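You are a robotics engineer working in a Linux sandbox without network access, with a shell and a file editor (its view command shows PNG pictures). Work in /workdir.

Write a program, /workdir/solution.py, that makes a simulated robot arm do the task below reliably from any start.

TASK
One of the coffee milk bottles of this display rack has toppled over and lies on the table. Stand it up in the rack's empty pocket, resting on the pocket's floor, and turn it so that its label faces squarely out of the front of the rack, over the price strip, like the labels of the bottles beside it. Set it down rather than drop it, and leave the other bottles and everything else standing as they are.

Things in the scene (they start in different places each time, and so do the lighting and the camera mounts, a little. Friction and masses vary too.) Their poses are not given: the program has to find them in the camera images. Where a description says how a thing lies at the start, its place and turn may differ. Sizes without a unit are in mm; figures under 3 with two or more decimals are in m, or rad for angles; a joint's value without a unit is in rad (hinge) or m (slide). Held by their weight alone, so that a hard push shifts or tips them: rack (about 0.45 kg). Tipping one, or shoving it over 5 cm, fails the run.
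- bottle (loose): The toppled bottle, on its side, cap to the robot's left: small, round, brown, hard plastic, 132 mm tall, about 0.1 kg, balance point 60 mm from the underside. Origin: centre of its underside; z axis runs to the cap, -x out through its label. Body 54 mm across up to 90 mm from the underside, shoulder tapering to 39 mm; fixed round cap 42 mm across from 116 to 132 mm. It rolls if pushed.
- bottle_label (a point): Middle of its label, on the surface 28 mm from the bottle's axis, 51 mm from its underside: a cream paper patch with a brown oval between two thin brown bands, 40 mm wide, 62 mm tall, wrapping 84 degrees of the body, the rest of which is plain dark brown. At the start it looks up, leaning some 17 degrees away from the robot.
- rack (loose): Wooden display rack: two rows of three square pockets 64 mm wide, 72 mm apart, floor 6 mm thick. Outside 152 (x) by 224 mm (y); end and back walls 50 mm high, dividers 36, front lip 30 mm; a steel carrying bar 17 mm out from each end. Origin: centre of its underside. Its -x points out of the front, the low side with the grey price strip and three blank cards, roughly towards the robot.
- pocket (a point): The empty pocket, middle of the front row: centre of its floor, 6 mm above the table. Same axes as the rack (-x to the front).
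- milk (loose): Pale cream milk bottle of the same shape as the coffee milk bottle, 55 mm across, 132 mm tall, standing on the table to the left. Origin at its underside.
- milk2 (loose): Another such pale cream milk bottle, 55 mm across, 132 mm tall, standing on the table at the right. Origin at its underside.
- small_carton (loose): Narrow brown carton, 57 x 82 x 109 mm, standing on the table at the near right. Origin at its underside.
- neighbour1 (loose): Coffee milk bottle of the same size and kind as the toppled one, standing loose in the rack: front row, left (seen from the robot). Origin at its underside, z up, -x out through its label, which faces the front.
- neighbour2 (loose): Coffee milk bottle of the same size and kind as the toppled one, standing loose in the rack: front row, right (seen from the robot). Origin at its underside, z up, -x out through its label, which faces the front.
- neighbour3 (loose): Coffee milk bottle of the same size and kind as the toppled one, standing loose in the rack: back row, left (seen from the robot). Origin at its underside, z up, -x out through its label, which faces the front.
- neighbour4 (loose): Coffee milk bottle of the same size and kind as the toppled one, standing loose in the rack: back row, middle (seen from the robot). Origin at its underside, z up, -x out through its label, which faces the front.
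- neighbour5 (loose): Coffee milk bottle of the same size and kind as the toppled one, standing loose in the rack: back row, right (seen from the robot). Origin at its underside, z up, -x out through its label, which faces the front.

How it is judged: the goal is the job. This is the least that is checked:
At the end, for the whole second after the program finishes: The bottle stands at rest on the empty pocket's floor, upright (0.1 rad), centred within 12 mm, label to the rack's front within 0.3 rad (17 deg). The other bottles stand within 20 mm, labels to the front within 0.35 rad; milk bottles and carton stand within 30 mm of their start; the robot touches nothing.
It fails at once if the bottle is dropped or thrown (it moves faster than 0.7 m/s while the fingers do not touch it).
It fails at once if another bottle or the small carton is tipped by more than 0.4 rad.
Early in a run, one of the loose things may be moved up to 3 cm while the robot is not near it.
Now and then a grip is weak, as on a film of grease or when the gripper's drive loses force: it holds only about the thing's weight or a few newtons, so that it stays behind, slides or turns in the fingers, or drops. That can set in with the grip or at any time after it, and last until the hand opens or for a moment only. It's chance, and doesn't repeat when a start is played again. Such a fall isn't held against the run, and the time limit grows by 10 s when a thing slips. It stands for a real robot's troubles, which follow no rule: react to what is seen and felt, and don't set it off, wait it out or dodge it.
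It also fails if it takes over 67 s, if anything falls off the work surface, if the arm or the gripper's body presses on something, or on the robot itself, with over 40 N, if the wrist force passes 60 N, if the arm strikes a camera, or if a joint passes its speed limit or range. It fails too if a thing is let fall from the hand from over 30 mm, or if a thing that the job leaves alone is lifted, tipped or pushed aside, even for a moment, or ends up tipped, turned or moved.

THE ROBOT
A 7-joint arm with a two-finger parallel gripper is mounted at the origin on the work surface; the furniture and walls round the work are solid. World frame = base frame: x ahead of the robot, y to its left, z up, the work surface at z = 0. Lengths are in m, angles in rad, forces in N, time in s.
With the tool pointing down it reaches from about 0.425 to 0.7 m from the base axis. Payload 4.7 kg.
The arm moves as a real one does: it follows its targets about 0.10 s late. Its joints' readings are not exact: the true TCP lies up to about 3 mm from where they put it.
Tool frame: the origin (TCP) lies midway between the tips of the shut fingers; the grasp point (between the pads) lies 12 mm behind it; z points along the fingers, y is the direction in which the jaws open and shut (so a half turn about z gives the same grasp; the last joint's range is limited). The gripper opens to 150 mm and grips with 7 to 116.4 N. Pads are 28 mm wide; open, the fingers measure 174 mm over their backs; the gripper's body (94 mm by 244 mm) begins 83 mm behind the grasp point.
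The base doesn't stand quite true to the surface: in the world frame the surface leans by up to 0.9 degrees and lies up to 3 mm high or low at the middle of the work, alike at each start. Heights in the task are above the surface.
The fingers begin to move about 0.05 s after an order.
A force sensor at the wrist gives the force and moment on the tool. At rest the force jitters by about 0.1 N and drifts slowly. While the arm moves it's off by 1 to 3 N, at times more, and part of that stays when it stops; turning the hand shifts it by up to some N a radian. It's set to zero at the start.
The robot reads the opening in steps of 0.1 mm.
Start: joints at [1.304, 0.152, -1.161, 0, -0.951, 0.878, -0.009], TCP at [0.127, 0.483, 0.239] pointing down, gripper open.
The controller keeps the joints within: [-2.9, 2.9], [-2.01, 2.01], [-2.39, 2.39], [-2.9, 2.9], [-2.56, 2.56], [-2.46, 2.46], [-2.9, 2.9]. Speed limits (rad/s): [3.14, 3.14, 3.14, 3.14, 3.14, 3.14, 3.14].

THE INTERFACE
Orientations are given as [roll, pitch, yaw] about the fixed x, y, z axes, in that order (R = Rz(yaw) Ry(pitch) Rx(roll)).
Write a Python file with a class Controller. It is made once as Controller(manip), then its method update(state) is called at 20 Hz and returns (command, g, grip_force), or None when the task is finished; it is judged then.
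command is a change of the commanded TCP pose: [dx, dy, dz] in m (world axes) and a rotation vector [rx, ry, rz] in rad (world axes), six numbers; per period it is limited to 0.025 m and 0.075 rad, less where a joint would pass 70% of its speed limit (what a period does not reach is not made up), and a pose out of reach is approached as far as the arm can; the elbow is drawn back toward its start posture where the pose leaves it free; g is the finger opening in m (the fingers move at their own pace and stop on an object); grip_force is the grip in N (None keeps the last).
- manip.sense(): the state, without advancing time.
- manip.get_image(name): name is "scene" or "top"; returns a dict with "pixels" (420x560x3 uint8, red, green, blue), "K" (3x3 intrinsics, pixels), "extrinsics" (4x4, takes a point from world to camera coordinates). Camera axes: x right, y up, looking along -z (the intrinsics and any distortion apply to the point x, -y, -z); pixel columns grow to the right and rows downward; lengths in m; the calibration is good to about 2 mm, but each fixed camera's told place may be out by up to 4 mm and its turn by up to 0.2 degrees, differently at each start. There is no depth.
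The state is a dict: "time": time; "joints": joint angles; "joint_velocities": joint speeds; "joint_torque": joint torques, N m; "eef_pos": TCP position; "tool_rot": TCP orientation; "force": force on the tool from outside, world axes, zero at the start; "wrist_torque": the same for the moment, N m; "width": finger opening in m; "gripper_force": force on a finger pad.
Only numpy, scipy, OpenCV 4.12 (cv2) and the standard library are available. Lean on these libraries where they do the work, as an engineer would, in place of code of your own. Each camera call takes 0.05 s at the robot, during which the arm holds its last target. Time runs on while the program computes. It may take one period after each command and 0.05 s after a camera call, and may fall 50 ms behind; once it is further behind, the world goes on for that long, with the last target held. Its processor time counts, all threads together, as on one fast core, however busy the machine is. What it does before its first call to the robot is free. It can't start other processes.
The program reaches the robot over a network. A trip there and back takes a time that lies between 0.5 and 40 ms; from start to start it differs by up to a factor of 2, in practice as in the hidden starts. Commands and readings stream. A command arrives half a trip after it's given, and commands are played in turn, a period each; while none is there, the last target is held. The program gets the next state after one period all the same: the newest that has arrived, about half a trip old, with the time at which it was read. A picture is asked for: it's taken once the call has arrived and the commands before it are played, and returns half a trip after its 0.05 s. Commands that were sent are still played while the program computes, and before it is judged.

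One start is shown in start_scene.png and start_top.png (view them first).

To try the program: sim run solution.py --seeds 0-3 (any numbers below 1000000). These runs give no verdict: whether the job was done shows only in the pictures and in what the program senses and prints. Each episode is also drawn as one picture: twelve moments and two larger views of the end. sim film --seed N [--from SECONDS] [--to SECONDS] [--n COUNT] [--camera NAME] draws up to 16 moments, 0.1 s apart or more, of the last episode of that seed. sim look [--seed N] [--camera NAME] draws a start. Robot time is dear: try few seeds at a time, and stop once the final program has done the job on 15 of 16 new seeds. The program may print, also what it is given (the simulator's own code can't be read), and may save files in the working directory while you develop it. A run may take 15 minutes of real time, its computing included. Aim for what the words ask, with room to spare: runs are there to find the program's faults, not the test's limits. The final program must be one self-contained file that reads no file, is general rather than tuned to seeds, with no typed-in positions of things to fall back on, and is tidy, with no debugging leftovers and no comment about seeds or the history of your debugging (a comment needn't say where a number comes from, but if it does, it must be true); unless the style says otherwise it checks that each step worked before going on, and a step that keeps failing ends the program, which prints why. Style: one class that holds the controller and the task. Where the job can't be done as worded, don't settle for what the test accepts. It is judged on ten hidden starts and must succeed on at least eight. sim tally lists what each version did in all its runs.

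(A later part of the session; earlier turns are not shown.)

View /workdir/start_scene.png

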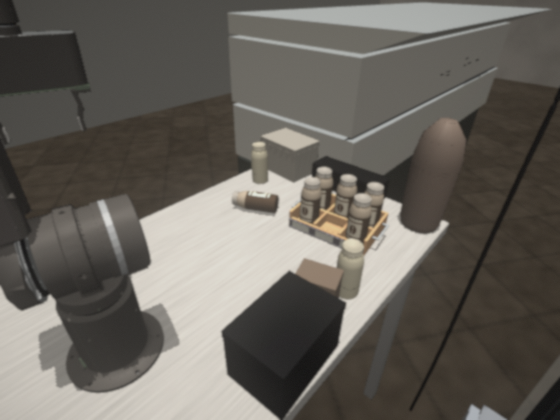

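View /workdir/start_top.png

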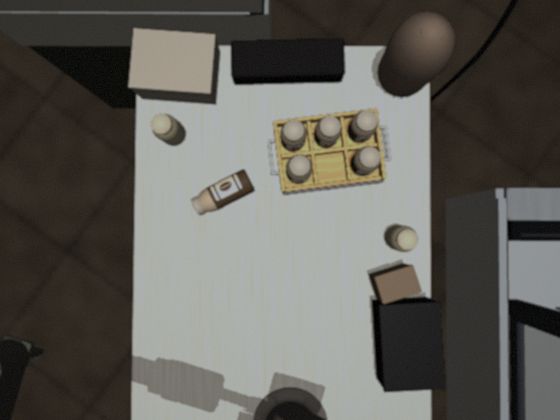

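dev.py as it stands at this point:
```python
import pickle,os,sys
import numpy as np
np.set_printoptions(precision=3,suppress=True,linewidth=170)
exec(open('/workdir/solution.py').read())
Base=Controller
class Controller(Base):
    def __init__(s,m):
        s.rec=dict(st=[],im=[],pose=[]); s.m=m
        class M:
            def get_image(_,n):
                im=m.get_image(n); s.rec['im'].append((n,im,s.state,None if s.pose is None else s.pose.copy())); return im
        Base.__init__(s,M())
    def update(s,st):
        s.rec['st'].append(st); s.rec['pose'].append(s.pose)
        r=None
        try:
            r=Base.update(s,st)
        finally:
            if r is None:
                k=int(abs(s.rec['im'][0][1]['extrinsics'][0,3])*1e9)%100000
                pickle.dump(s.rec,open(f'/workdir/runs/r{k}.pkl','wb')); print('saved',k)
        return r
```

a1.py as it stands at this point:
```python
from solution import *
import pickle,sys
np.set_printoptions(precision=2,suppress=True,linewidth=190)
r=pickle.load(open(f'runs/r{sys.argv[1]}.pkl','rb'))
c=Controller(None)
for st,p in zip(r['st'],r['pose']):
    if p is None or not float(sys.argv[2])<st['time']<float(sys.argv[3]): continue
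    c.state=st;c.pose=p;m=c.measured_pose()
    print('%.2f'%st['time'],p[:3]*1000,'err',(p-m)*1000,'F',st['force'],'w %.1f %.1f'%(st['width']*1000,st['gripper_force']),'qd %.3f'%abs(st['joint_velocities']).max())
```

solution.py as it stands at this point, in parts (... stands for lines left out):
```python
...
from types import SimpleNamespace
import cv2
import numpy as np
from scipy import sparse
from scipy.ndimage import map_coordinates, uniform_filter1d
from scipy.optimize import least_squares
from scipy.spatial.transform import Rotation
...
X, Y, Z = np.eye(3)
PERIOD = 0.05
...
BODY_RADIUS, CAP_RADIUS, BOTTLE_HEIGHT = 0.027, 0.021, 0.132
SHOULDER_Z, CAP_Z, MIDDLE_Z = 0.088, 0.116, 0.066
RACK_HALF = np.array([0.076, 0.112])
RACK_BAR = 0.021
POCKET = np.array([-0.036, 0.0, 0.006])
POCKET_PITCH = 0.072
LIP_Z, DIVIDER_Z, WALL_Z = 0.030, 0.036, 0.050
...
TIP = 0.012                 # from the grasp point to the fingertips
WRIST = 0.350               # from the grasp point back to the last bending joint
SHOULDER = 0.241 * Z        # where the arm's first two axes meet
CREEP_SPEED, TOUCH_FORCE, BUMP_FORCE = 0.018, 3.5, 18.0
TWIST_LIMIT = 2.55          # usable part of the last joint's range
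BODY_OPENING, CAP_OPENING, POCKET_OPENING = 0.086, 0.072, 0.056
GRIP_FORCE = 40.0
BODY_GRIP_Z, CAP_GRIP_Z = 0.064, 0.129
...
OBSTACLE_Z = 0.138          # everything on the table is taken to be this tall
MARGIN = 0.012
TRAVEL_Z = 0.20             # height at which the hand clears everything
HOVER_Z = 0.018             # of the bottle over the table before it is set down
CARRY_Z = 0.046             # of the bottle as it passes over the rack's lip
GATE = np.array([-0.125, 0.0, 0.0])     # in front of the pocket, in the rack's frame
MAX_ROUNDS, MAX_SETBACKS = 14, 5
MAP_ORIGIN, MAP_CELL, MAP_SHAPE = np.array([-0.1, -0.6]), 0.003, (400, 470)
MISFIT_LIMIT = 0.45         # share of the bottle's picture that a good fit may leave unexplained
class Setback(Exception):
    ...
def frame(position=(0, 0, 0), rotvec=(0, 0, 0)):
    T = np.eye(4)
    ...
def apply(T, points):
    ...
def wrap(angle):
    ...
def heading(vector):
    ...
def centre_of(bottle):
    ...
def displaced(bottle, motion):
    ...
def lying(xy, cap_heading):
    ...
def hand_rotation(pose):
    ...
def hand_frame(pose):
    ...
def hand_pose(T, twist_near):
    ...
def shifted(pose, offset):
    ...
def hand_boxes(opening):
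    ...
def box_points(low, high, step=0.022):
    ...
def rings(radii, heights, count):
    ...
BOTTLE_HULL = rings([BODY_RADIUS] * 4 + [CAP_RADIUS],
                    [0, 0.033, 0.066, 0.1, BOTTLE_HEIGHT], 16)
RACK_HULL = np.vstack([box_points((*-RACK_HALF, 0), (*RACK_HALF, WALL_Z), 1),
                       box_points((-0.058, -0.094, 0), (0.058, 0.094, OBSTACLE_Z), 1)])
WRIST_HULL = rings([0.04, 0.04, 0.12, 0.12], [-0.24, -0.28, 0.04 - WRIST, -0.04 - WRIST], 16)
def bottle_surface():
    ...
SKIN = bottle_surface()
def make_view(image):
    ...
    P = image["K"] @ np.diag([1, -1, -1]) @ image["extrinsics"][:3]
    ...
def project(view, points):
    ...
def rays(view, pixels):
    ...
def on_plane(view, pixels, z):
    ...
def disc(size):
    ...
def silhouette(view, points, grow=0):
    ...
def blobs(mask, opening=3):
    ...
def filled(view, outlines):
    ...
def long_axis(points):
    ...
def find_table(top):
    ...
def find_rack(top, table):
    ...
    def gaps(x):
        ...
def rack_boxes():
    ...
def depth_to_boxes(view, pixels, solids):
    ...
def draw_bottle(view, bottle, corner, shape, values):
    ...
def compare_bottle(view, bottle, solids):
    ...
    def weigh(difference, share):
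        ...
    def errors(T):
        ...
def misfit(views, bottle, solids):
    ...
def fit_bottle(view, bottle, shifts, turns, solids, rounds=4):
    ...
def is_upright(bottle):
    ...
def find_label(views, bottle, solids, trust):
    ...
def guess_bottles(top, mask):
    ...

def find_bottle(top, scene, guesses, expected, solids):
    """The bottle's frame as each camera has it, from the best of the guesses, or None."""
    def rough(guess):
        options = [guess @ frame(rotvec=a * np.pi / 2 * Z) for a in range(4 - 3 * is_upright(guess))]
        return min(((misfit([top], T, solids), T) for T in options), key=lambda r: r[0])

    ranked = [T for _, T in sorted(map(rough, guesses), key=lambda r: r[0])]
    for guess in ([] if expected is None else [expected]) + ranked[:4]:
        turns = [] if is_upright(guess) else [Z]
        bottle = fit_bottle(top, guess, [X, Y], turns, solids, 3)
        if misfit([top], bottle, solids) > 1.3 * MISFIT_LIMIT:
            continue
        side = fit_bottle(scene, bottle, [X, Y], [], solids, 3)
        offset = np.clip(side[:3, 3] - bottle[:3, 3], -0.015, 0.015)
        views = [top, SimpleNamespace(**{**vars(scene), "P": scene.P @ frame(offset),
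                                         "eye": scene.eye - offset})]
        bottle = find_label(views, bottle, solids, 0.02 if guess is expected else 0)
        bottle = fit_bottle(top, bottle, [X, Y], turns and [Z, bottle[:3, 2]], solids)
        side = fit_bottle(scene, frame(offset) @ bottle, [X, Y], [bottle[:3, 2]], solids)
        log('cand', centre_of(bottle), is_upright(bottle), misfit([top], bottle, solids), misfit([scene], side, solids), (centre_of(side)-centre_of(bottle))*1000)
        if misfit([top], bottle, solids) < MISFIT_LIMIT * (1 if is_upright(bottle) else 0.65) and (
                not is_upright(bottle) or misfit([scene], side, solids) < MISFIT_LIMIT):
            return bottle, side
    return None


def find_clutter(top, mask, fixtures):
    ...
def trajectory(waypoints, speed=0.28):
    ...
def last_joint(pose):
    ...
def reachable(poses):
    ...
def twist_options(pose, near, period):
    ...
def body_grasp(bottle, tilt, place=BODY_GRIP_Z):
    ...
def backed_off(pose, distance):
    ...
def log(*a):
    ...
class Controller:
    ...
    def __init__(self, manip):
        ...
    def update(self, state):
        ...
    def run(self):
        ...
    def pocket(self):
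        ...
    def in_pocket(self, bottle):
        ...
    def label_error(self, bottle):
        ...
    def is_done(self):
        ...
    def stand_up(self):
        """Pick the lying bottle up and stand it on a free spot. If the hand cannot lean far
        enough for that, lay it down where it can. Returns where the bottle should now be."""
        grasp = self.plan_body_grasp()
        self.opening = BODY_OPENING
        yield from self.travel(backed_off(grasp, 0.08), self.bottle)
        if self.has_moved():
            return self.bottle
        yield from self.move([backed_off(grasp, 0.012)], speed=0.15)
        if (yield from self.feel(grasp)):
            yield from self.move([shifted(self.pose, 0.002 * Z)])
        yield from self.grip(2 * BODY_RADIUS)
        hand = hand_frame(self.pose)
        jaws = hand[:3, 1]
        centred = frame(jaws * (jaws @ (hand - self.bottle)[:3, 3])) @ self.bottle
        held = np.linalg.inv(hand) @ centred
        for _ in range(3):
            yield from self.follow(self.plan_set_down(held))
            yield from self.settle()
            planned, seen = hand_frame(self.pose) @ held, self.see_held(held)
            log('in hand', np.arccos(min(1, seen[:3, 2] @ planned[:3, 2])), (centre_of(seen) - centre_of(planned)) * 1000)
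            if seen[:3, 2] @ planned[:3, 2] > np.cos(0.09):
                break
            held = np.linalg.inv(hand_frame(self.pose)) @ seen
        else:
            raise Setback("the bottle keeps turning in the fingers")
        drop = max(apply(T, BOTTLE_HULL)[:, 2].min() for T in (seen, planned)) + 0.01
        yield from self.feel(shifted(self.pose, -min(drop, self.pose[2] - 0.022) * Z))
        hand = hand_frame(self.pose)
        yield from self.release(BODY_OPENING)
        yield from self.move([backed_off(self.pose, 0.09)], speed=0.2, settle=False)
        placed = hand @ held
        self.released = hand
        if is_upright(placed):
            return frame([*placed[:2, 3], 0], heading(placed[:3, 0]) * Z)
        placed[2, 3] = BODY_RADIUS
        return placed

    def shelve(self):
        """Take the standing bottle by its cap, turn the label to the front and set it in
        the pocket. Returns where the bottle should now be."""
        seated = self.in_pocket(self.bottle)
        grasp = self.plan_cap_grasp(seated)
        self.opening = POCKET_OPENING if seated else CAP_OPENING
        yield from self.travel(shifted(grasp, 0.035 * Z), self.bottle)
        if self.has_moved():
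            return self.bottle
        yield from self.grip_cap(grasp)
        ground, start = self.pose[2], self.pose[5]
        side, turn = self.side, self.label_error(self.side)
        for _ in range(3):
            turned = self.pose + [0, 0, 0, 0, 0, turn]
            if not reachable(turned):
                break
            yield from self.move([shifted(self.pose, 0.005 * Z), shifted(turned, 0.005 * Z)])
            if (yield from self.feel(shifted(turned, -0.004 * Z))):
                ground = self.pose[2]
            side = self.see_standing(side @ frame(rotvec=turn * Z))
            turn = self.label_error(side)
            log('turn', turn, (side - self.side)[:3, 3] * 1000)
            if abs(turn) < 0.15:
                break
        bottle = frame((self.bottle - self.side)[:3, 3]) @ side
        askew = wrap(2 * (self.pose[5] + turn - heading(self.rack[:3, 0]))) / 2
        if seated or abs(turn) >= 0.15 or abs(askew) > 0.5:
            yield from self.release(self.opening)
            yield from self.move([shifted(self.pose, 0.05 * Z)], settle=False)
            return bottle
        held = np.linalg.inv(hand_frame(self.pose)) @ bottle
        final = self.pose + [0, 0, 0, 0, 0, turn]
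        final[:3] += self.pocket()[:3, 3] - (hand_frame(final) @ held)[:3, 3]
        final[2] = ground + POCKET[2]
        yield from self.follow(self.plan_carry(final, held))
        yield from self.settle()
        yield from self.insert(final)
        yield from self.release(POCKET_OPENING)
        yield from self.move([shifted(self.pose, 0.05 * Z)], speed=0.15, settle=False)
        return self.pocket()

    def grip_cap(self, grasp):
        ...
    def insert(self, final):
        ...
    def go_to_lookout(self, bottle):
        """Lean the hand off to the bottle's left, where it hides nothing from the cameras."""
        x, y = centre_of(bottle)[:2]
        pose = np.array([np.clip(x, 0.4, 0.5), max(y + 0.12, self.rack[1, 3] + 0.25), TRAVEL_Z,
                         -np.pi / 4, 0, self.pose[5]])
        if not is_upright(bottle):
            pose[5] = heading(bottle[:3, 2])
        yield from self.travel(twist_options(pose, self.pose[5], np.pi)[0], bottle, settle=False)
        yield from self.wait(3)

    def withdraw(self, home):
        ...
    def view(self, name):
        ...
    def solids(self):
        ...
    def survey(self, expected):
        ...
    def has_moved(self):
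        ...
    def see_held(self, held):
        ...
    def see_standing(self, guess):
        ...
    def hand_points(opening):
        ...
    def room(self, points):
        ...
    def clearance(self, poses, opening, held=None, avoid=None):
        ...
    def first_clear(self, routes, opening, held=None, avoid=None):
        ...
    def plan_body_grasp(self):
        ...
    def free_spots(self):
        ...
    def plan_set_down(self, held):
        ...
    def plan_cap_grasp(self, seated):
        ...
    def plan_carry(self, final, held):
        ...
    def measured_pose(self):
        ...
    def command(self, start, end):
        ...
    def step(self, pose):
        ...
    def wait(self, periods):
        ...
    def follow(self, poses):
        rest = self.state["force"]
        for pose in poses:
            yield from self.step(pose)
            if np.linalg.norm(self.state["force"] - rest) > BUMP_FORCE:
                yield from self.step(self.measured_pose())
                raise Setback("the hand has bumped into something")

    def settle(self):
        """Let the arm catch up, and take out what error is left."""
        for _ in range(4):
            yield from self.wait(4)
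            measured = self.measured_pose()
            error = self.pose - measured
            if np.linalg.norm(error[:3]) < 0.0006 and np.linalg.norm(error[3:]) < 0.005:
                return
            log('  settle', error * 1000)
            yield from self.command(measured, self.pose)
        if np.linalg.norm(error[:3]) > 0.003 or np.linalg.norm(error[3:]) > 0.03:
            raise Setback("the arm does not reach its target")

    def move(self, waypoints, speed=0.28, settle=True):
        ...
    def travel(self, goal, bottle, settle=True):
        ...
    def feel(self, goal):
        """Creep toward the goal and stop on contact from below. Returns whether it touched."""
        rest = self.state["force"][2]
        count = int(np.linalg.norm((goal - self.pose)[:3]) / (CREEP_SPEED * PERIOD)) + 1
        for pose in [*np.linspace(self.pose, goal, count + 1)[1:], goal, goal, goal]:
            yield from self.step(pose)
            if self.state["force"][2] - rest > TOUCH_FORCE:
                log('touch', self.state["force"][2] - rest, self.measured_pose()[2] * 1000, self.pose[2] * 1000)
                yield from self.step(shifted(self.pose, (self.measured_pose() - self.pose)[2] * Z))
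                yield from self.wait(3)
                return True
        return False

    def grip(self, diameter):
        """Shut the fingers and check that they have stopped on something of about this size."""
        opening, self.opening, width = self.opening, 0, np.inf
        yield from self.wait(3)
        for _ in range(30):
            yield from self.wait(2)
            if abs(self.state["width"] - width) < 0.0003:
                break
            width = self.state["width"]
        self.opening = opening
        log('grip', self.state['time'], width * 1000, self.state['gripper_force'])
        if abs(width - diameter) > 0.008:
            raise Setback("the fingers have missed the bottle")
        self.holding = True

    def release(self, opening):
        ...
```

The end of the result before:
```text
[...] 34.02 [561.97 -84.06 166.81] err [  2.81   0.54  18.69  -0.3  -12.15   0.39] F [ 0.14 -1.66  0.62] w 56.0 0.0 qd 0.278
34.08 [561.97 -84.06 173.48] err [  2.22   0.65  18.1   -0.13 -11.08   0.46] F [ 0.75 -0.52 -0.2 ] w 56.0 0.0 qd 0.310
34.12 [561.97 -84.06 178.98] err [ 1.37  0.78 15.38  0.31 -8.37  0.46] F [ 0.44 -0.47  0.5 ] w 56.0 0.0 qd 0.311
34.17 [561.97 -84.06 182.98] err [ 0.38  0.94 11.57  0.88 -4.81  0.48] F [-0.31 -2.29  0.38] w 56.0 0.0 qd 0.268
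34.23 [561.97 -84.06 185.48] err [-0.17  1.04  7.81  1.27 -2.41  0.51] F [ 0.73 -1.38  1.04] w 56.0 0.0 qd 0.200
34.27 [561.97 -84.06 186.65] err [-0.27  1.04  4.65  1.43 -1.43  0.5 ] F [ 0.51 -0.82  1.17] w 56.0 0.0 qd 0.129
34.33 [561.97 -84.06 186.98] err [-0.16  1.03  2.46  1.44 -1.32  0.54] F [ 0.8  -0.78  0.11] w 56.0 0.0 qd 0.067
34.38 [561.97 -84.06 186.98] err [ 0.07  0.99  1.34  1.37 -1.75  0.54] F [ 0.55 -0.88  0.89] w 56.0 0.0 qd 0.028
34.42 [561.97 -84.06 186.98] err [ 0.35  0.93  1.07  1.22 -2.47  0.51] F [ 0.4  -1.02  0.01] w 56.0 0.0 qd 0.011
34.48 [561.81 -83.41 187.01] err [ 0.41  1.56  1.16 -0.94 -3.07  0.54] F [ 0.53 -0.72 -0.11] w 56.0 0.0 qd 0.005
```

```bash
cd /workdir; python3 - <<'E'
s=open('solution.py').read()
def rep(a,b,n=1):
    global s
    assert s.count(a)>=1,a
    s=s.replace(a,b)
a=s.index("    def settle(self)");b=s.index("    def move(")
s=s[:a]+'''    def settle(self, tolerance=0.002):
        """Let the arm catch up, and take out what error is left."""
        yield from self.wait(3)
        for _ in range(4):
            error = self.pose - self.measured_pose()
            if np.linalg.norm(error[:3]) < tolerance and np.linalg.norm(error[3:]) < 0.012:
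                return
            log('  settle', error * 1000)
            yield from self.command(self.pose - 0.7 * error, self.pose)
            yield from self.wait(5)
        if np.linalg.norm(error[:3]) > 0.005 or np.linalg.norm(error[3:]) > 0.04:
            raise Setback("the arm does not reach its target")

'''+s[b:]
rep('''        yield from self.settle()
        yield from self.insert(final)''','''        yield from self.settle(0.0008)
        yield from self.insert(final)''')
rep('''        x, y = centre_of(bottle)[:2]
        pose = np.array([np.clip(x, 0.4, 0.5), max(y + 0.12, self.rack[1, 3] + 0.25), TRAVEL_Z,
                         -np.pi / 4, 0, self.pose[5]])''','''        left = min(max(centre_of(bottle)[1] + 0.12, self.rack[1, 3] + 0.25), 0.36)
        pose = np.array([0.42, left, TRAVEL_Z, -np.pi / 4, 0, self.pose[5]])''')
rep('''    ranked = [T for _, T in sorted(map(rough, guesses), key=lambda r: r[0])]
    for guess in ([] if expected is None else [expected]) + ranked[:4]:''','''    ranked = [T for _, T in sorted(map(rough, guesses), key=lambda r: r[0])]
    if expected is not None:
        ranked.insert(0 if is_upright(expected) else 2, expected)
    for guess in ranked[:5]:''')
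rep('''        held = np.linalg.inv(hand_frame(self.pose)) @ bottle
''','''        held = np.linalg.inv(hand_frame(self.measured_pose())) @ bottle
        log('held cap', held[:3, 3] * 1000, 'in jaws', self.bias @ hand_frame(self.pose)[:3, :2] * 1000)
''')
rep('''        hand = hand_frame(self.pose)
        yield from self.release(BODY''','''        hand = hand_frame(self.measured_pose())
        yield from self.release(BODY''')
rep('''        opening, self.opening, width = self.opening, 0, np.inf
        yield from self.wait(3)
''','''        opening, width = self.opening, np.inf
        for self.opening in [*np.arange(opening, diameter - 0.006, -0.005), 0]:
            yield from self.wait(1)
''')
rep("(self.measured_pose() - self.pose)[2] * Z))","((self.measured_pose() - self.pose)[2] + 0.0004) * Z))")
open('solution.py','w').write(s)
E
sim run dev.py --seeds 1-4 | grep -v settle
```

```text
seed 1: ran (51.74 s, 3.52 s of it while the program computed)
  peaks (forces smoothed over 0.04 s; joint_speed as a share of its limit): {'wrist_N': 10.47, 'joint_speed': 0.44}
  printed:
    survey 0.0 rack [ 0.581 -0.063] 0.268
    cand [0.553 0.249 0.027] False 0.093 0.178 [ 1.204 -6.889  0.   ]
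    survey 2.633 rack [ 0.581 -0.063] 0.268
    cand [0.553 0.249 0.027] False 0.093 0.183 [ 1.16  -6.901  0.   ]
    pocket [ 69.357 246.17 ] -2.78
    grasp [ 0.553  0.247  0.029  0.174 -0.014  1.49 ] 0.02
    Setback at 6.4 s: the arm does not reach its target.
    survey 9.983 rack [ 0.581 -0.063] 0.268
    cand [0.576 0.239 0.027] False 0.092 0.201 [ 1.076 -7.093 -0.   ]
    pocket [ 88.777 230.516] -2.771
    grasp [ 0.573  0.208  0.029  0.522 -0.045  1.485] 0.006
    moved? [ 0.408 -0.078  0.   ] 0.248
    grip 16.125 53.126 39.959
    set down False [0.463 0.206 0.047 0.487 0.177 1.92 ] 1.15
    held 0.297
    in hand 0.019 [ 1.467 -4.03  -0.64 ]
    touch 7.938 28.759 26.453
    survey 22.175 rack [ 0.581 -0.063] 0.268
    cand [0.452 0.236 0.027] False 0.092 0.184 [ 1.084 -7.618  0.   ]
    pocket [ -2.934 256.895] 3.073
    grasp [ 0.453  0.234  0.029 -0.738 -0.268  1.92 ] 0.02
    moved? [-0.017 -0.046  0.   ] 0.192
    grip 27.958 53.126 39.991
    set down True [ 0.438  0.138  0.082 -0.641 -0.449 -0.96 ] 2.7
    held 0.183
    in hand 0.03 [ 1.807 -2.58  -4.786]
    touch 4.521 67.694 65.382
    survey 34.408 rack [ 0.581 -0.063] 0.268
    cand [0.439 0.142 0.066] True 0.151 0.177 [ 2.883 -5.584  0.   ]
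    bias [-3.256 -2.302 -0.004]
    pocket [-45.718 235.779] 0.908
    moved? [0.575 0.42  0.   ] 0.159
    grip 38.242 41.107 39.991
    touch 5.313 128.4 124.996
    standing 0.12
    turn 0.001 [1.42  1.767 0.   ]
    held cap [ -3.345   2.157 128.417] in jaws [ 3.75  -1.356]
    touch 8.15 136.231 133.121
    insert (0, 0) True 1.831
    survey 49.908 rack [ 0.581 -0.063] 0.269
    cand [ 0.546 -0.074  0.072] True 0.155 0.157 [ 3.489 -6.993  0.   ]
    pocket [-0.422 -0.78 ] 0.111
    Done: the bottle stands in the pocket, label to the front.
    saved 85239
seed 2: ran (35.63 s, 3.27 s of it while the program computed)
  peaks (forces smoothed over 0.04 s; joint_speed as a share of its limit): {'wrist_N': 15.17, 'joint_speed': 0.47}
  printed:
    survey 0.0 rack [0.568 0.024] -0.245
    cand [0.382 0.266 0.027] False 0.131 0.183 [-9.355 -2.516  0.   ]
    survey 2.65 rack [0.568 0.024] -0.245
    cand [0.397 0.275 0.027] False 0.3 0.382 [-9.042 -2.497  0.   ]
    Setback at 2.6 s: the bottle is not to be seen.
    survey 6.642 rack [0.568 0.024] -0.245
    cand [0.396 0.276 0.027] False 0.194 0.233 [-9.122 -0.484  0.   ]
    pocket [-173.153  139.479] 2.866
    grasp [ 0.396  0.274  0.029 -0.785 -0.026  1.604] 0.02
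    moved? [-2.067 -3.075  0.   ] 0.281
    grip 12.158 53.025 39.978
    set down True [ 0.397  0.099  0.082 -0.643 -0.45  -0.96 ] 2.7
    held 0.221
    in hand 0.031 [-0.043  0.061  1.099]
    touch 6.094 64.097 61.67
    survey 19.358 rack [0.568 0.024] -0.245
    cand [0.406 0.099 0.066] True 0.174 0.163 [-7.     0.685  0.   ]
    bias [-5.508 -3.943  0.044]
    pocket [-138.853   33.543] 0.381
    moved? [0.808 0.524 0.   ] 0.134
    grip 23.808 41.208 39.997
    standing 0.139
    turn -0.089 [ 1.6   -0.476  0.   ]
    held cap [ -4.282   4.07  128.279] in jaws [ 4.387 -5.162]
    touch 6.859 134.371 131.591
    insert (0, 0) True -0.273
    survey 33.792 rack [0.568 0.024] -0.245
    cand [0.532 0.032 0.072] True 0.171 0.184 [-8.388 -0.807  0.   ]
    pocket [-0.946 -0.392] 0.041
    Done: the bottle stands in the pocket, label to the front.
    saved 39534
seed 3: ran (43.01 s, 3.61 s of it while the program computed)
  peaks (forces smoothed over 0.04 s; joint_speed as a share of its limit): {'wrist_N': 9.59, 'joint_speed': 0.44}
  printed:
    survey 0.0 rack [ 0.592 -0.156] 0.051
    cand [0.541 0.128 0.027] False 0.115 0.208 [-5.044  0.519  0.   ]
    survey 2.908 rack [ 0.592 -0.156] 0.051
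    cand [0.561 0.12  0.027] False 0.124 0.21 [-4.823  0.613  0.   ]
    pocket [ 36.818 213.358] 2.881
    grasp [0.562 0.118 0.029 0.    0.    1.888] 0.02
    moved? [2.26 0.59 0.  ] 0.425
    grip 8.558 53.126 40.0
    set down False [ 0.453  0.08   0.047 -0.002 -0.001  1.92 ] 0.9
    held 0.135
    in hand 0.027 [-0.918  2.522  1.861]
    touch 4.86 28.801 26.455
    survey 14.108 rack [ 0.592 -0.156] 0.051
    cand [0.454 0.082 0.027] False 0.119 0.191 [-4.353  0.924  0.   ]
    pocket [-71.32  180.616] 2.86
    grasp [ 0.455  0.08   0.029 -0.741 -0.261  1.91 ] 0.02
    moved? [-0.04   0.045  0.   ] 0.184
    grip 19.025 53.126 39.994
    set down True [ 0.456  0.057  0.082 -0.642 -0.449 -0.96 ] 2.7
    held 0.194
    in hand 0.023 [-0.493  0.705  0.115]
    touch 7.151 62.022 59.254
    survey 25.917 rack [ 0.592 -0.156] 0.051
    cand [0.46  0.055 0.066] True 0.155 0.203 [-0.615  4.39   0.   ]
    bias [-1.354 -0.953  0.006]
    pocket [-85.606 217.08 ] 0.75
    moved? [-0.898 -1.332  0.   ] 0.144
    grip 29.9 41.107 39.994
    standing 0.13
    turn -0.08 [-2.51  -5.213  0.   ]
    held cap [  3.808  -4.391 129.655] in jaws [ 1.401 -0.883]
    touch 3.927 136.251 135.101
    insert (0, 0) True 1.644
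    survey 41.075 rack [ 0.592 -0.156] 0.051
    cand [ 0.556 -0.159  0.072] True 0.2 0.213 [-1.594  4.968  0.   ]
    pocket [ 0.108 -1.889] 0.108
    Done: the bottle stands in the pocket, label to the front.
    saved 52798
seed 4: ran (34.43 s, 2.98 s of it while the program computed)
  peaks (forces smoothed over 0.04 s; joint_speed as a share of its limit): {'wrist_N': 6.92, 'joint_speed': 0.46}
  printed:
    survey 0.0 rack [ 0.557 -0.082] -0.255
    cand [0.387 0.275 0.027] False 0.177 0.225 [-3.782 -3.041  0.   ]
    survey 2.625 rack [ 0.557 -0.082] -0.255
    cand [0.387 0.275 0.027] False 0.178 0.22 [-3.78  -3.039  0.   ]
    pocket [-192.604  241.586] 2.75
    grasp [ 0.388  0.273  0.029 -0.777 -0.113  1.715] 0.02
    moved? [  9.287 -10.616   0.   ] 0.409
    survey 6.7 rack [ 0.557 -0.082] -0.255
    cand [0.405 0.267 0.027] False 0.191 0.236 [-3.549 -3.188  0.   ]
    pocket [-173.696  237.81 ] 2.76
    grasp [ 0.405  0.265  0.029 -0.778 -0.107  1.707] 0.02
    moved? [0.06  0.047 0.   ] 0.245
    grip 11.408 53.227 39.919
    set down True [ 0.397  0.099  0.082 -0.641 -0.449 -0.96 ] 2.75
    held 0.205
    in hand 0.034 [-0.201  0.287  0.312]
    touch 4.843 63.626 62.756
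    survey 18.492 rack [ 0.557 -0.082] -0.255
    cand [0.396 0.1   0.066] True 0.166 0.186 [ 0.046 -0.639  0.   ]
    bias [-0.014 -0.01   0.   ]
    pocket [-165.453  134.879] 0.486
    moved? [1.075 1.102 0.   ] 0.152
    grip 22.725 41.208 40.0
    standing 0.163
    turn -0.102 [2.537 2.441 0.   ]
    held cap [ -0.119   2.172 128.183] in jaws [ 0.011 -0.013]
    touch 4.685 136.866 134.208
    insert (0, 0) True 2.266
    survey 32.625 rack [ 0.557 -0.082] -0.255
    cand [ 0.523 -0.077  0.072] True 0.207 0.189 [ 1.451 -1.297  0.   ]
    pocket [ 2.349 -4.108] 0.05
    Done: the bottle stands in the pocket, label to the front.
    saved 32450
seed 1 drawn, picture: /workdir/pics/film_31_1.png
seed 2 drawn, picture: /workdir/pics/film_31_2.png
seed 3 drawn, picture: /workdir/pics/film_31_3.png
seed 4 drawn, picture: /workdir/pics/film_31_4.png
4 run
```

View /workdir/pics/film_31_1.png

```bash
cd /workdir; python3 a1.py 85239 3 6.6; python3 a1.py 85239 12.5 17 | awk 'NR%2'
```

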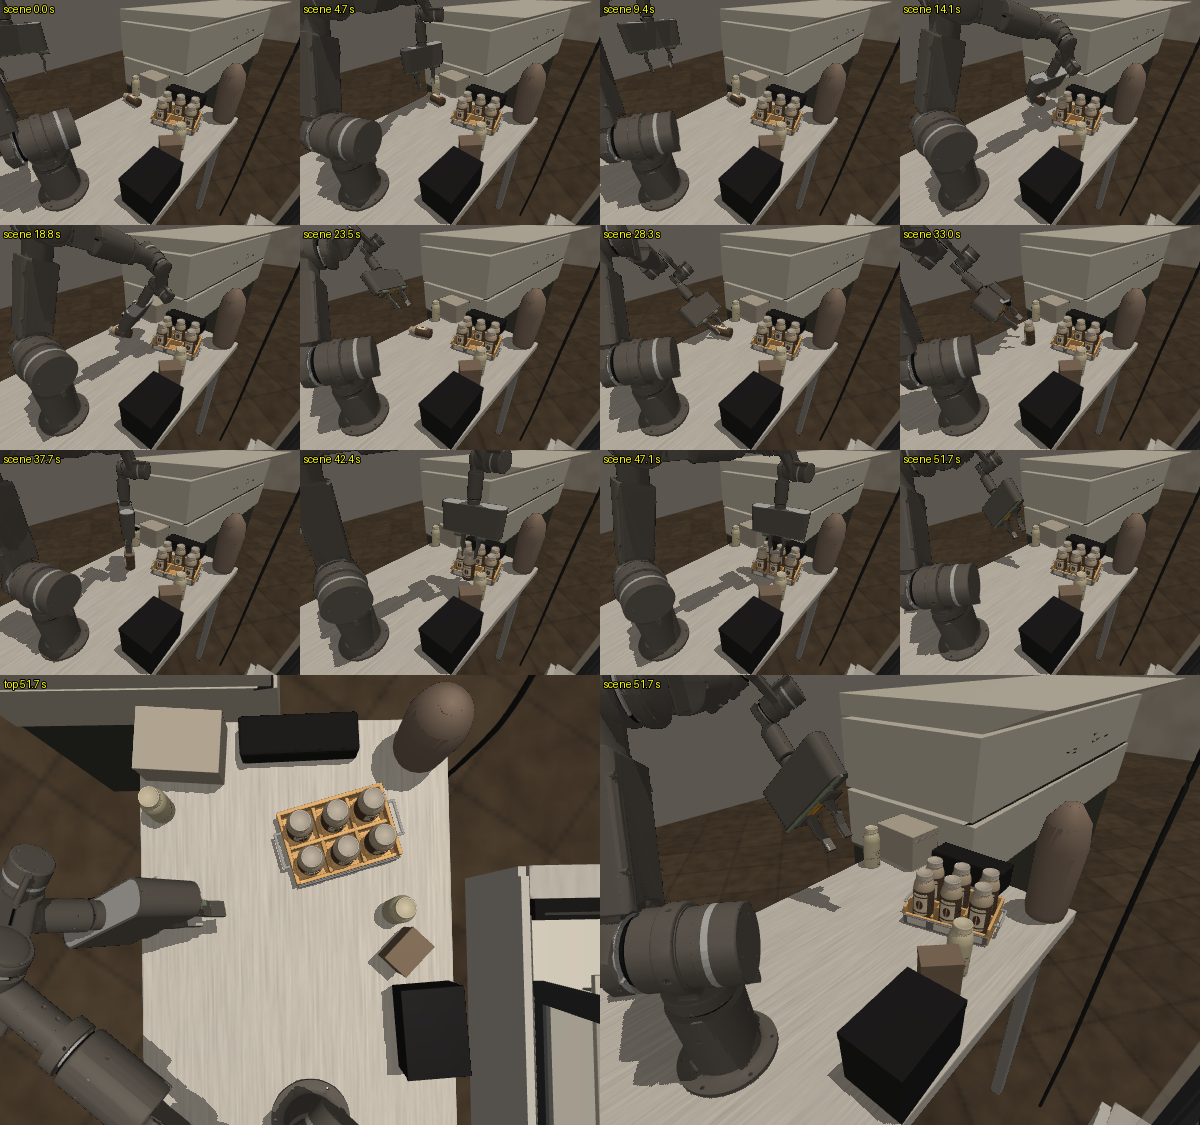

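```text
3.43 [420. 360. 200.] err [ -3.    -0.68  -3.98 -13.08   2.86   0.78] F [0.46 0.8  0.49] w 150.0 0.0 qd 0.023
3.48 [420.34 359.67 199.76] err [-2.88 -0.32 -4.34 -9.97  1.46  2.13] F [0.12 0.57 0.14] w 145.1 0.0 qd 0.034
3.53 [421.36 358.68 199.04] err [-2.25 -0.58 -5.11 -2.38  0.95  3.32] F [-0.33  1.49 -0.55] w 136.3 0.0 qd 0.095
3.58 [423.41 356.71 197.61] err [-0.16 -1.02 -6.99 13.16  0.    4.98] F [-0.91 -1.65  0.32] w 126.1 0.0 qd 0.207
3.63 [426.47 353.75 195.46] err [ 1.32 -4.61 -7.8  23.44  5.77  1.27] F [ 1.36  1.38 -1.28] w 115.3 0.0 qd 0.418
3.68 [430.56 349.8  192.6 ] err [ 4.66 -8.86 -8.83 35.98 10.67 -4.74] F [-0.19  0.74 -1.04] w 104.4 0.0 qd 0.568
3.73 [435.33 345.19 189.25] err [  8.26 -12.84  -9.75  46.46  13.71 -11.52] F [-2.58  4.51 -0.57] w 93.8 0.0 qd 0.743
3.78 [440.43 340.25 185.67] err [  8.95 -13.7  -10.73  53.8   13.59 -12.68] F [0.14 3.27 0.47] w 88.8 0.0 qd 0.869
3.83 [445.54 335.32 182.09] err [  8.3  -13.03 -11.61  57.13  12.61 -10.11] F [ 0.12  0.81 -0.48] w 87.0 0.0 qd 0.914
3.88 [450.65 330.38 178.51] err [  7.8  -12.46 -12.27  58.06  11.86  -8.19] F [-0.62  0.22 -0.4 ] w 86.4 0.0 qd 0.918
3.93 [455.76 325.45 174.92] err [  7.42 -11.97 -12.65  58.3   11.25  -5.37] F [-2.3   0.67 -3.17] w 86.2 0.0 qd 0.902
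3.98 [460.87 320.51 171.34] err [  7.14 -11.51 -12.81  58.43  10.62  -4.5 ] F [-0.89  1.36 -0.64] w 86.1 0.0 qd 0.877
4.03 [465.98 315.57 167.76] err [  6.9  -11.08 -12.87  58.52  10.07  -3.78] F [-0.12  2.39 -0.83] w 86.1 0.0 qd 0.852
4.08 [471.09 310.64 164.18] err [  6.69 -10.68 -12.91  58.59   9.61  -3.12] F [-0.08  0.23  0.35] w 86.1 0.0 qd 0.825
4.13 [476.19 305.7  160.6 ] err [  6.51 -10.28 -12.93  58.7    9.18  -2.52] F [0.5  1.29 0.62] w 86.0 0.0 qd 0.798
4.18 [481.3  300.76 157.01] err [  6.45  -9.84 -12.94  58.98   8.62  -1.96] F [-0.36  0.23  0.33] w 86.0 0.0 qd 0.774
4.23 [486.41 295.83 153.43] err [  6.72  -9.15 -12.93  59.9    7.34  -1.36] F [ 0.89 -0.16 -0.83] w 86.0 0.0 qd 0.748
4.28 [491.52 290.89 149.85] err [  7.26  -8.32 -12.87  61.24   5.55  -0.76] F [ 0.84  0.8  -0.14] w 86.0 0.0 qd 0.722
4.33 [496.63 285.95 146.27] err [  7.84  -7.52 -12.76  62.53   3.69  -0.25] F [-0.69 -0.84  1.69] w 86.0 0.0 qd 0.695
4.38 [501.74 281.02 142.68] err [  7.83  -7.24 -12.63  62.58   3.37   0.  ] F [0.25 1.19 1.8 ] w 86.0 0.0 qd 0.673
4.43 [506.85 276.08 139.1 ] err [  7.81  -6.98 -12.57  62.59   3.21   0.2 ] F [ 0.2  -0.1   1.19] w 86.0 0.0 qd 0.641
4.48 [511.95 271.14 135.52] err [  7.85  -6.76 -12.5   62.62   2.95   0.31] F [0.03 0.99 0.92] w 86.0 0.0 qd 0.657
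4.53 [517.06 266.21 131.94] err [  7.92  -6.54 -12.39  62.68   2.67   0.31] F [1.34 0.46 1.03] w 86.0 0.0 qd 0.675
4.58 [522.17 261.27 128.36] err [  8.    -6.35 -12.29  62.71   2.41   0.21] F [ 0.86 -0.89  1.47] w 86.0 0.0 qd 0.690
4.63 [527.28 256.34 124.77] err [  8.1   -6.18 -12.16  62.77   2.14   0.01] F [2.89 0.36 0.28] w 86.0 0.0 qd 0.705
4.68 [532.39 251.4  121.19] err [  8.2   -6.04 -12.05  62.77   1.9    0.08] F [ 1.1  -1.4  -0.53] w 86.0 0.0 qd 0.717
4.73 [537.41 246.55 117.67] err [  8.26  -5.82 -11.87  62.19   1.58   0.21] F [1.09 0.48 1.72] w 86.0 0.0 qd 0.732
4.78 [542.   242.11 114.45] err [  8.14  -4.95 -11.42  59.27   0.55   0.67] F [ 0.36 -0.6  -0.24] w 86.0 0.0 qd 0.745
4.83 [545.83 238.41 111.77] err [  7.86  -2.58 -10.51  53.24  -2.25   2.6 ] F [0.47 1.09 0.14] w 86.0 0.0 qd 0.730
4.88 [548.63 235.7  109.8 ] err [ 7.21  2.34 -8.93 48.68 -5.44  4.97] F [ 0.46 -0.69  0.46] w 86.0 0.0 qd 0.597
4.93 [550.42 233.98 108.55] err [ 5.58  6.57 -6.98 41.09 -5.57  4.99] F [-0.76 -0.87 -0.21] w 86.0 0.0 qd 0.481
4.98 [551.26 233.16 107.95] err [ 3.65  8.27 -5.48 28.38 -4.59  5.46] F [ 0.19 -1.96  0.43] w 86.0 0.0 qd 0.346
5.03 [551.52 232.91 107.78] err [ 2.41  9.04 -4.54 17.03 -4.23  5.36] F [-0.26 -1.84 -0.15] w 86.0 0.0 qd 0.221
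5.08 [551.52 232.91 107.78] err [ 0.95  8.21 -4.31  7.45 -1.77  4.92] F [-0.02 -0.82 -0.69] w 86.0 0.0 qd 0.149
5.13 [551.52 232.91 107.78] err [-0.05  5.83 -4.82  0.51  1.2   3.29] F [ 0.78 -0.02  0.23] w 86.0 0.0 qd 0.098
5.18 [551.52 232.91 107.78] err [-0.74  3.57 -5.3  -4.17  3.71  1.91] F [0.32 0.66 0.98] w 86.0 0.0 qd 0.056
5.23 [551.52 232.91 107.78] err [-1.09  2.34 -5.29 -6.65  5.04  1.46] F [ 0.29  1.27 -0.46] w 86.0 0.0 qd 0.041
5.28 [551.52 232.91 107.78] err [-1.63  1.78 -5.4  -8.1   6.65  1.66] F [-0.36  0.03 -0.53] w 86.0 0.0 qd 0.043
5.33 [551.52 232.91 107.78] err [-2.43  1.13 -5.38 -8.41  8.8   1.31] F [ 0.05 -2.45  1.52] w 86.0 0.0 qd 0.057
5.38 [551.52 232.91 107.78] err [-1.88 -1.09 -3.84 -8.71  7.78 -0.22] F [ 0.17  0.46 -0.92] w 86.0 0.0 qd 0.076
5.43 [551.52 232.91 107.78] err [-0.51 -2.8  -2.28 -7.93  4.48 -2.61] F [-0.67 -0.19 -1.89] w 86.0 0.0 qd 0.062
5.48 [551.52 232.91 107.78] err [-0.37 -4.41 -1.96 -8.21  4.81 -4.66] F [0.43 0.45 0.2 ] w 86.0 0.0 qd 0.045
5.53 [551.52 232.91 107.78] err [ 0.15 -5.45 -1.46 -8.13  4.05 -6.17] F [0.79 0.54 0.75] w 86.0 0.0 qd 0.031
5.58 [551.52 232.91 107.78] err [ 1.15 -5.92 -0.49 -7.49  1.48 -6.99] F [ 0.44  0.58 -0.4 ] w 86.0 0.0 qd 0.035
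5.63 [551.52 232.91 107.78] err [ 2.04 -5.98  0.47 -6.71 -1.39 -6.46] F [0.41 0.97 0.47] w 86.0 0.0 qd 0.033
5.68 [551.52 232.91 107.78] err [ 2.98 -5.58  1.73 -5.78 -4.71 -5.44] F [ 0.05  0.67 -0.88] w 86.0 0.0 qd 0.034
5.73 [551.52 232.91 107.78] err [ 3.49 -4.89  2.51 -5.06 -6.91 -4.21] F [-0.33  0.63 -0.48] w 86.0 0.0 qd 0.022
5.78 [551.52 232.91 107.78] err [ 3.41 -3.96  2.78 -3.99 -7.34 -3.21] F [ 0.52  0.37 -0.25] w 86.0 0.0 qd 0.021
5.83 [551.52 232.91 107.78] err [ 3.15 -3.04  2.95 -3.12 -7.37 -2.12] F [ 0.01  0.09 -0.33] w 86.0 0.0 qd 0.022
5.88 [551.52 232.91 107.78] err [ 2.37 -2.24  2.7  -2.69 -6.11 -1.  ] F [-0.19  0.55 -0.71] w 86.0 0.0 qd 0.031
5.93 [551.52 232.91 107.78] err [ 1.18 -1.01  1.85 -1.45 -3.89  0.01] F [-0.41  0.35 -0.67] w 86.0 0.0 qd 0.052
5.98 [551.52 232.91 107.78] err [-0.71  0.25  0.62 -0.88 -0.09  1.63] F [-1.06 -0.61  0.04] w 86.0 0.0 qd 0.045
6.03 [551.52 232.91 107.78] err [-2.1   1.46 -0.1  -0.75  2.44  3.63] F [ 0.61 -0.3   1.05] w 86.0 0.0 qd 0.043
6.08 [551.52 232.91 107.78] err [-2.68  2.86 -0.28 -0.36  2.91  5.8 ] F [ 0.88 -0.13  0.31] w 86.0 0.0 qd 0.046
6.13 [551.52 232.91 107.78] err [-3.14  4.25 -0.37 -0.08  3.16  8.07] F [ 0.3   0.59 -0.37] w 86.0 0.0 qd 0.048
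6.18 [551.52 232.91 107.78] err [-3.8   5.57 -0.54  0.08  3.99 10.35] F [ 0.21 -0.08  0.4 ] w 86.0 0.0 qd 0.034
6.23 [551.52 232.91 107.78] err [-3.86  5.61 -0.51  0.62  4.46  9.93] F [ 0.61 -0.71  0.24] w 86.0 0.0 qd 0.049
6.28 [551.52 232.91 107.78] err [-2.62  3.9  -0.29  0.6   2.7   6.8 ] F [-0.04  0.37 -0.28] w 86.0 0.0 qd 0.064
6.33 [551.52 232.91 107.78] err [-1.7   2.4  -0.23  0.72  1.65  3.9 ] F [-0.41  0.23 -0.78] w 86.0 0.0 qd 0.049
6.38 [551.52 232.91 107.78] err [-1.28  1.21 -0.27  0.58  1.58  1.82] F [-0.23  0.5  -0.17] w 86.0 0.0 qd 0.035
6.43 [551.52 232.91 107.78] err [-0.86  0.45 -0.17  0.59  1.22  0.42] F [0.38 0.89 0.14] w 86.0 0.0 qd 0.020
6.48 [551.52 232.91 107.78] err [-0.55  0.12 -0.1   0.68  0.8  -0.27] F [ 0.21  0.09 -0.44] w 86.0 0.0 qd 0.012
6.53 [551.52 232.91 107.78] err [-0.44 -0.08 -0.13  0.7   0.74 -0.69] F [ 0.14  0.04 -0.31] w 86.0 0.0 qd 0.013
6.58 [551.52 232.91 107.78] err [-0.56 -0.33 -0.39  0.54  1.25 -1.07] F [0.07 0.17 0.08] w 86.0 0.0 qd 0.014
12.53 [563.59 174.18 101.35] err [14.9  -6.39 -4.97 32.11  0.38  1.47] F [-1.13 -2.07  1.16] w 86.0 0.0 qd 0.544
12.62 [569.31 168.66  98.46] err [ 5.02  1.2  -1.04 22.8  11.63  5.43] F [ 1.38 -2.05 -0.2 ] w 86.0 0.0 qd 0.295
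12.72 [569.96 168.04  98.13] err [ 1.58  4.22  0.95 10.77  7.78  4.15] F [ 0.31 -1.7  -0.41] w 86.0 0.0 qd 0.098
12.82 [569.96 168.04  98.13] err [1.05 2.26 0.08 3.8  4.22 0.64] F [0.18 0.49 0.25] w 86.0 0.0 qd 0.041
12.93 [569.96 168.04  98.13] err [ 0.74  1.6  -0.26  1.57  3.06  0.09] F [0.59 0.05 0.12] w 86.0 0.0 qd 0.015
13.07 [569.98 168.29  97.7 ] err [ 0.76  1.37 -0.51  0.04  1.41  0.1 ] F [0.05 0.12 0.02] w 86.0 0.0 qd 0.010
13.18 [570.17 170.53  93.8 ] err [ 0.71  3.17 -3.72 -0.43  0.96  0.29] F [ 0.02 -0.06  0.56] w 86.0 0.0 qd 0.030
13.28 [570.63 175.76  84.71] err [ -0.06   5.39 -10.41  -1.14   1.18  -2.61] F [-0.05  0.35  0.35] w 86.0 0.0 qd 0.113
13.38 [571.25 182.98  72.15] err [ -3.01   7.05 -15.39  -0.98   8.19  -3.02] F [1.38 0.71 1.82] w 86.0 0.0 qd 0.179
13.47 [571.89 190.45  59.16] err [ -0.3    6.61 -13.66  -1.47   1.72  -3.11] F [-1.49 -1.14 -0.14] w 86.0 0.0 qd 0.190
13.57 [572.45 196.98  47.81] err [  0.67   5.33 -11.06  -1.67  -0.29  -2.77] F [ 0.13 -0.4   0.09] w 86.0 0.0 qd 0.180
13.68 [572.79 200.81  41.15] err [ 1.5   2.67 -6.23 -1.67 -2.28 -2.82] F [ 0.46 -0.24 -1.24] w 86.0 0.0 qd 0.121
13.78 [572.88 201.89  39.27] err [ 2.02 -0.93 -1.76 -1.67 -3.72 -4.69] F [ 0.61 -0.17 -0.89] w 86.0 0.0 qd 0.067
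13.88 [572.88 201.91  39.24] err [ 2.29 -3.84 -0.28 -1.88 -4.39 -7.9 ] F [ 0.5   0.16 -0.37] w 86.0 0.0 qd 0.037
13.97 [572.88 201.91  39.24] err [ 2.33 -5.05 -0.37 -1.97 -4.39 -9.78] F [0.21 0.4  0.03] w 86.0 0.0 qd 0.007
14.07 [572.88 201.91  39.24] err [ 2.12 -4.57 -0.34 -1.9  -3.81 -8.91] F [ 0.22  0.39 -0.1 ] w 86.0 0.0 qd 0.022
14.18 [572.88 201.91  39.24] err [ 1.5  -2.16  0.14 -1.73 -2.51 -4.5 ] F [0.43 0.44 1.03] w 86.0 0.0 qd 0.069
14.28 [572.88 201.91  39.24] err [-0.    1.93  0.31 -1.39  1.17  3.68] F [-0.05 -0.13  0.81] w 86.0 0.0 qd 0.072
14.38 [572.88 201.91  39.24] err [-1.36  6.15  0.47 -1.04  4.72 11.57] F [-0.42  0.04  0.36] w 86.0 0.0 qd 0.073
14.47 [572.88 201.91  39.24] err [-1.9   6.58  0.59 -0.8   6.06 13.67] F [ 0.27  1.21 -0.54] w 86.0 0.0 qd 0.072
14.57 [572.88 201.91  39.24] err [-0.41  2.86  0.64 -1.21  2.17  7.47] F [-0.66  1.03 -0.25] w 86.0 0.0 qd 0.047
14.68 [572.92 202.34  38.5 ] err [ 0.44  1.24 -0.05 -1.4   0.08  4.03] F [-0.24  0.45 -0.22] w 86.0 0.0 qd 0.021
14.78 [572.99 203.19  37.01] err [ 0.65  1.13 -0.81 -1.22 -0.71  2.81] F [ 0.44 -0.03 -0.27] w 86.0 0.0 qd 0.025
14.88 [573.06 204.05  35.53] err [ 0.75  1.15 -0.99 -0.91 -1.32  2.33] F [ 0.35 -0.08  0.28] w 86.0 0.0 qd 0.025
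14.97 [573.14 204.9   34.04] err [ 0.46  1.34 -1.22 -0.37 -0.96  2.18] F [ 0.09 -0.06 -0.01] w 86.0 0.0 qd 0.024
15.07 [573.21 205.75  32.56] err [-0.37  1.68 -1.59  0.38  0.73  2.28] F [ 0.4  -0.16  0.17] w 86.0 0.0 qd 0.021
15.18 [573.28 206.61  31.07] err [-0.93  2.12 -1.87  1.02  1.76  1.72] F [ 0.01 -0.2  -0.35] w 86.0 0.0 qd 0.022
15.28 [573.36 207.46  29.59] err [-1.45  2.17 -2.18  1.64  2.69  0.75] F [-0.04  0.56 -0.46] w 86.0 0.0 qd 0.023
15.38 [573.4  207.89  28.85] err [-1.75  1.62 -1.7   2.21  2.96 -0.51] F [ 0.88 -0.5  -0.38] w 86.0 0.0 qd 0.022
15.47 [573.4  207.89  28.85] err [-1.77  1.1  -1.2   2.36  2.87 -1.18] F [ 0.4  -0.04  0.29] w 86.0 0.0 qd 0.011
15.57 [573.4  207.89  28.85] err [-1.09  1.03 -0.55  2.44  1.73 -0.98] F [-0.36 -0.04 -0.46] w 86.0 0.0 qd 0.015
15.68 [573.4  207.89  28.85] err [-0.69  1.   -0.24  2.43  1.07 -0.81] F [-0.1   0.03 -0.24] w 78.8 0.0 qd 0.005
15.78 [573.4  207.89  28.85] err [-0.4   0.98 -0.    2.42  0.55 -0.7 ] F [ 0.05  0.16 -0.57] w 69.1 0.0 qd 0.002
15.88 [573.4  207.89  28.85] err [-0.28  0.98  0.09  2.42  0.34 -0.64] F [-0.06 -0.03 -0.26] w 59.2 0.0 qd 0.003
15.97 [573.4  207.89  28.85] err [-0.36  1.    0.13  2.5   0.68 -0.5 ] F [-0.34 -0.17  0.24] w 53.1 40.0 qd 0.004
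16.07 [573.4  207.89  28.85] err [-0.37  1.01  0.13  2.5   0.74 -0.48] F [-0.47 -0.17  0.39] w 53.1 40.0 qd 0.002
16.18 [573.4  207.89  28.85] err [-0.5   0.77  0.13  1.91  1.2   0.  ] F [-0.23  0.1  -1.01] w 53.1 40.0 qd 0.005
16.27 [572.53 207.88  31.74] err [-1.37  0.7   3.02  1.68  1.56  0.8 ] F [-0.02 -0.   -1.2 ] w 53.1 40.0 qd 0.001
16.38 [564.47 207.77  37.9 ] err [-7.9   0.57  8.82  0.98  3.31  7.76] F [ 2.48 -0.7  -2.76] w 53.1 40.0 qd 0.126
16.48 [545.28 207.51  43.5 ] err [-16.29  -1.47   7.97  -2.97   3.8   16.48] F [ 0.87  0.9  -2.5 ] w 53.1 40.0 qd 0.413
16.57 [518.42 207.14  45.38] err [-24.05  -3.44   3.03  -6.2    8.24  20.47] F [ 1.71  1.35 -1.16] w 53.1 40.0 qd 0.606
16.68 [491.47 206.77  46.14] err [-23.66  -4.43   1.4   -7.34   7.91  23.3 ] F [ 0.39 -0.05 -0.47] w 53.1 40.0 qd 0.686
16.77 [472.09 206.51  46.68] err [-16.32  -4.52   0.97  -9.06  16.    43.01] F [-1.16 -0.02 -1.29] w 53.1 40.0 qd 0.433
16.88 [463.87 206.4   46.91] err [ -5.6   -4.62   0.45 -11.97  29.8   73.71] F [-2.77  0.56 -1.13] w 53.1 40.0 qd 0.545
16.98 [462.97 206.39  46.94] err [  2.52  -4.04   1.8  -12.47  43.49  97.07] F [-2.38 -0.21 -0.82] w 53.1 39.9 qd 0.722
```

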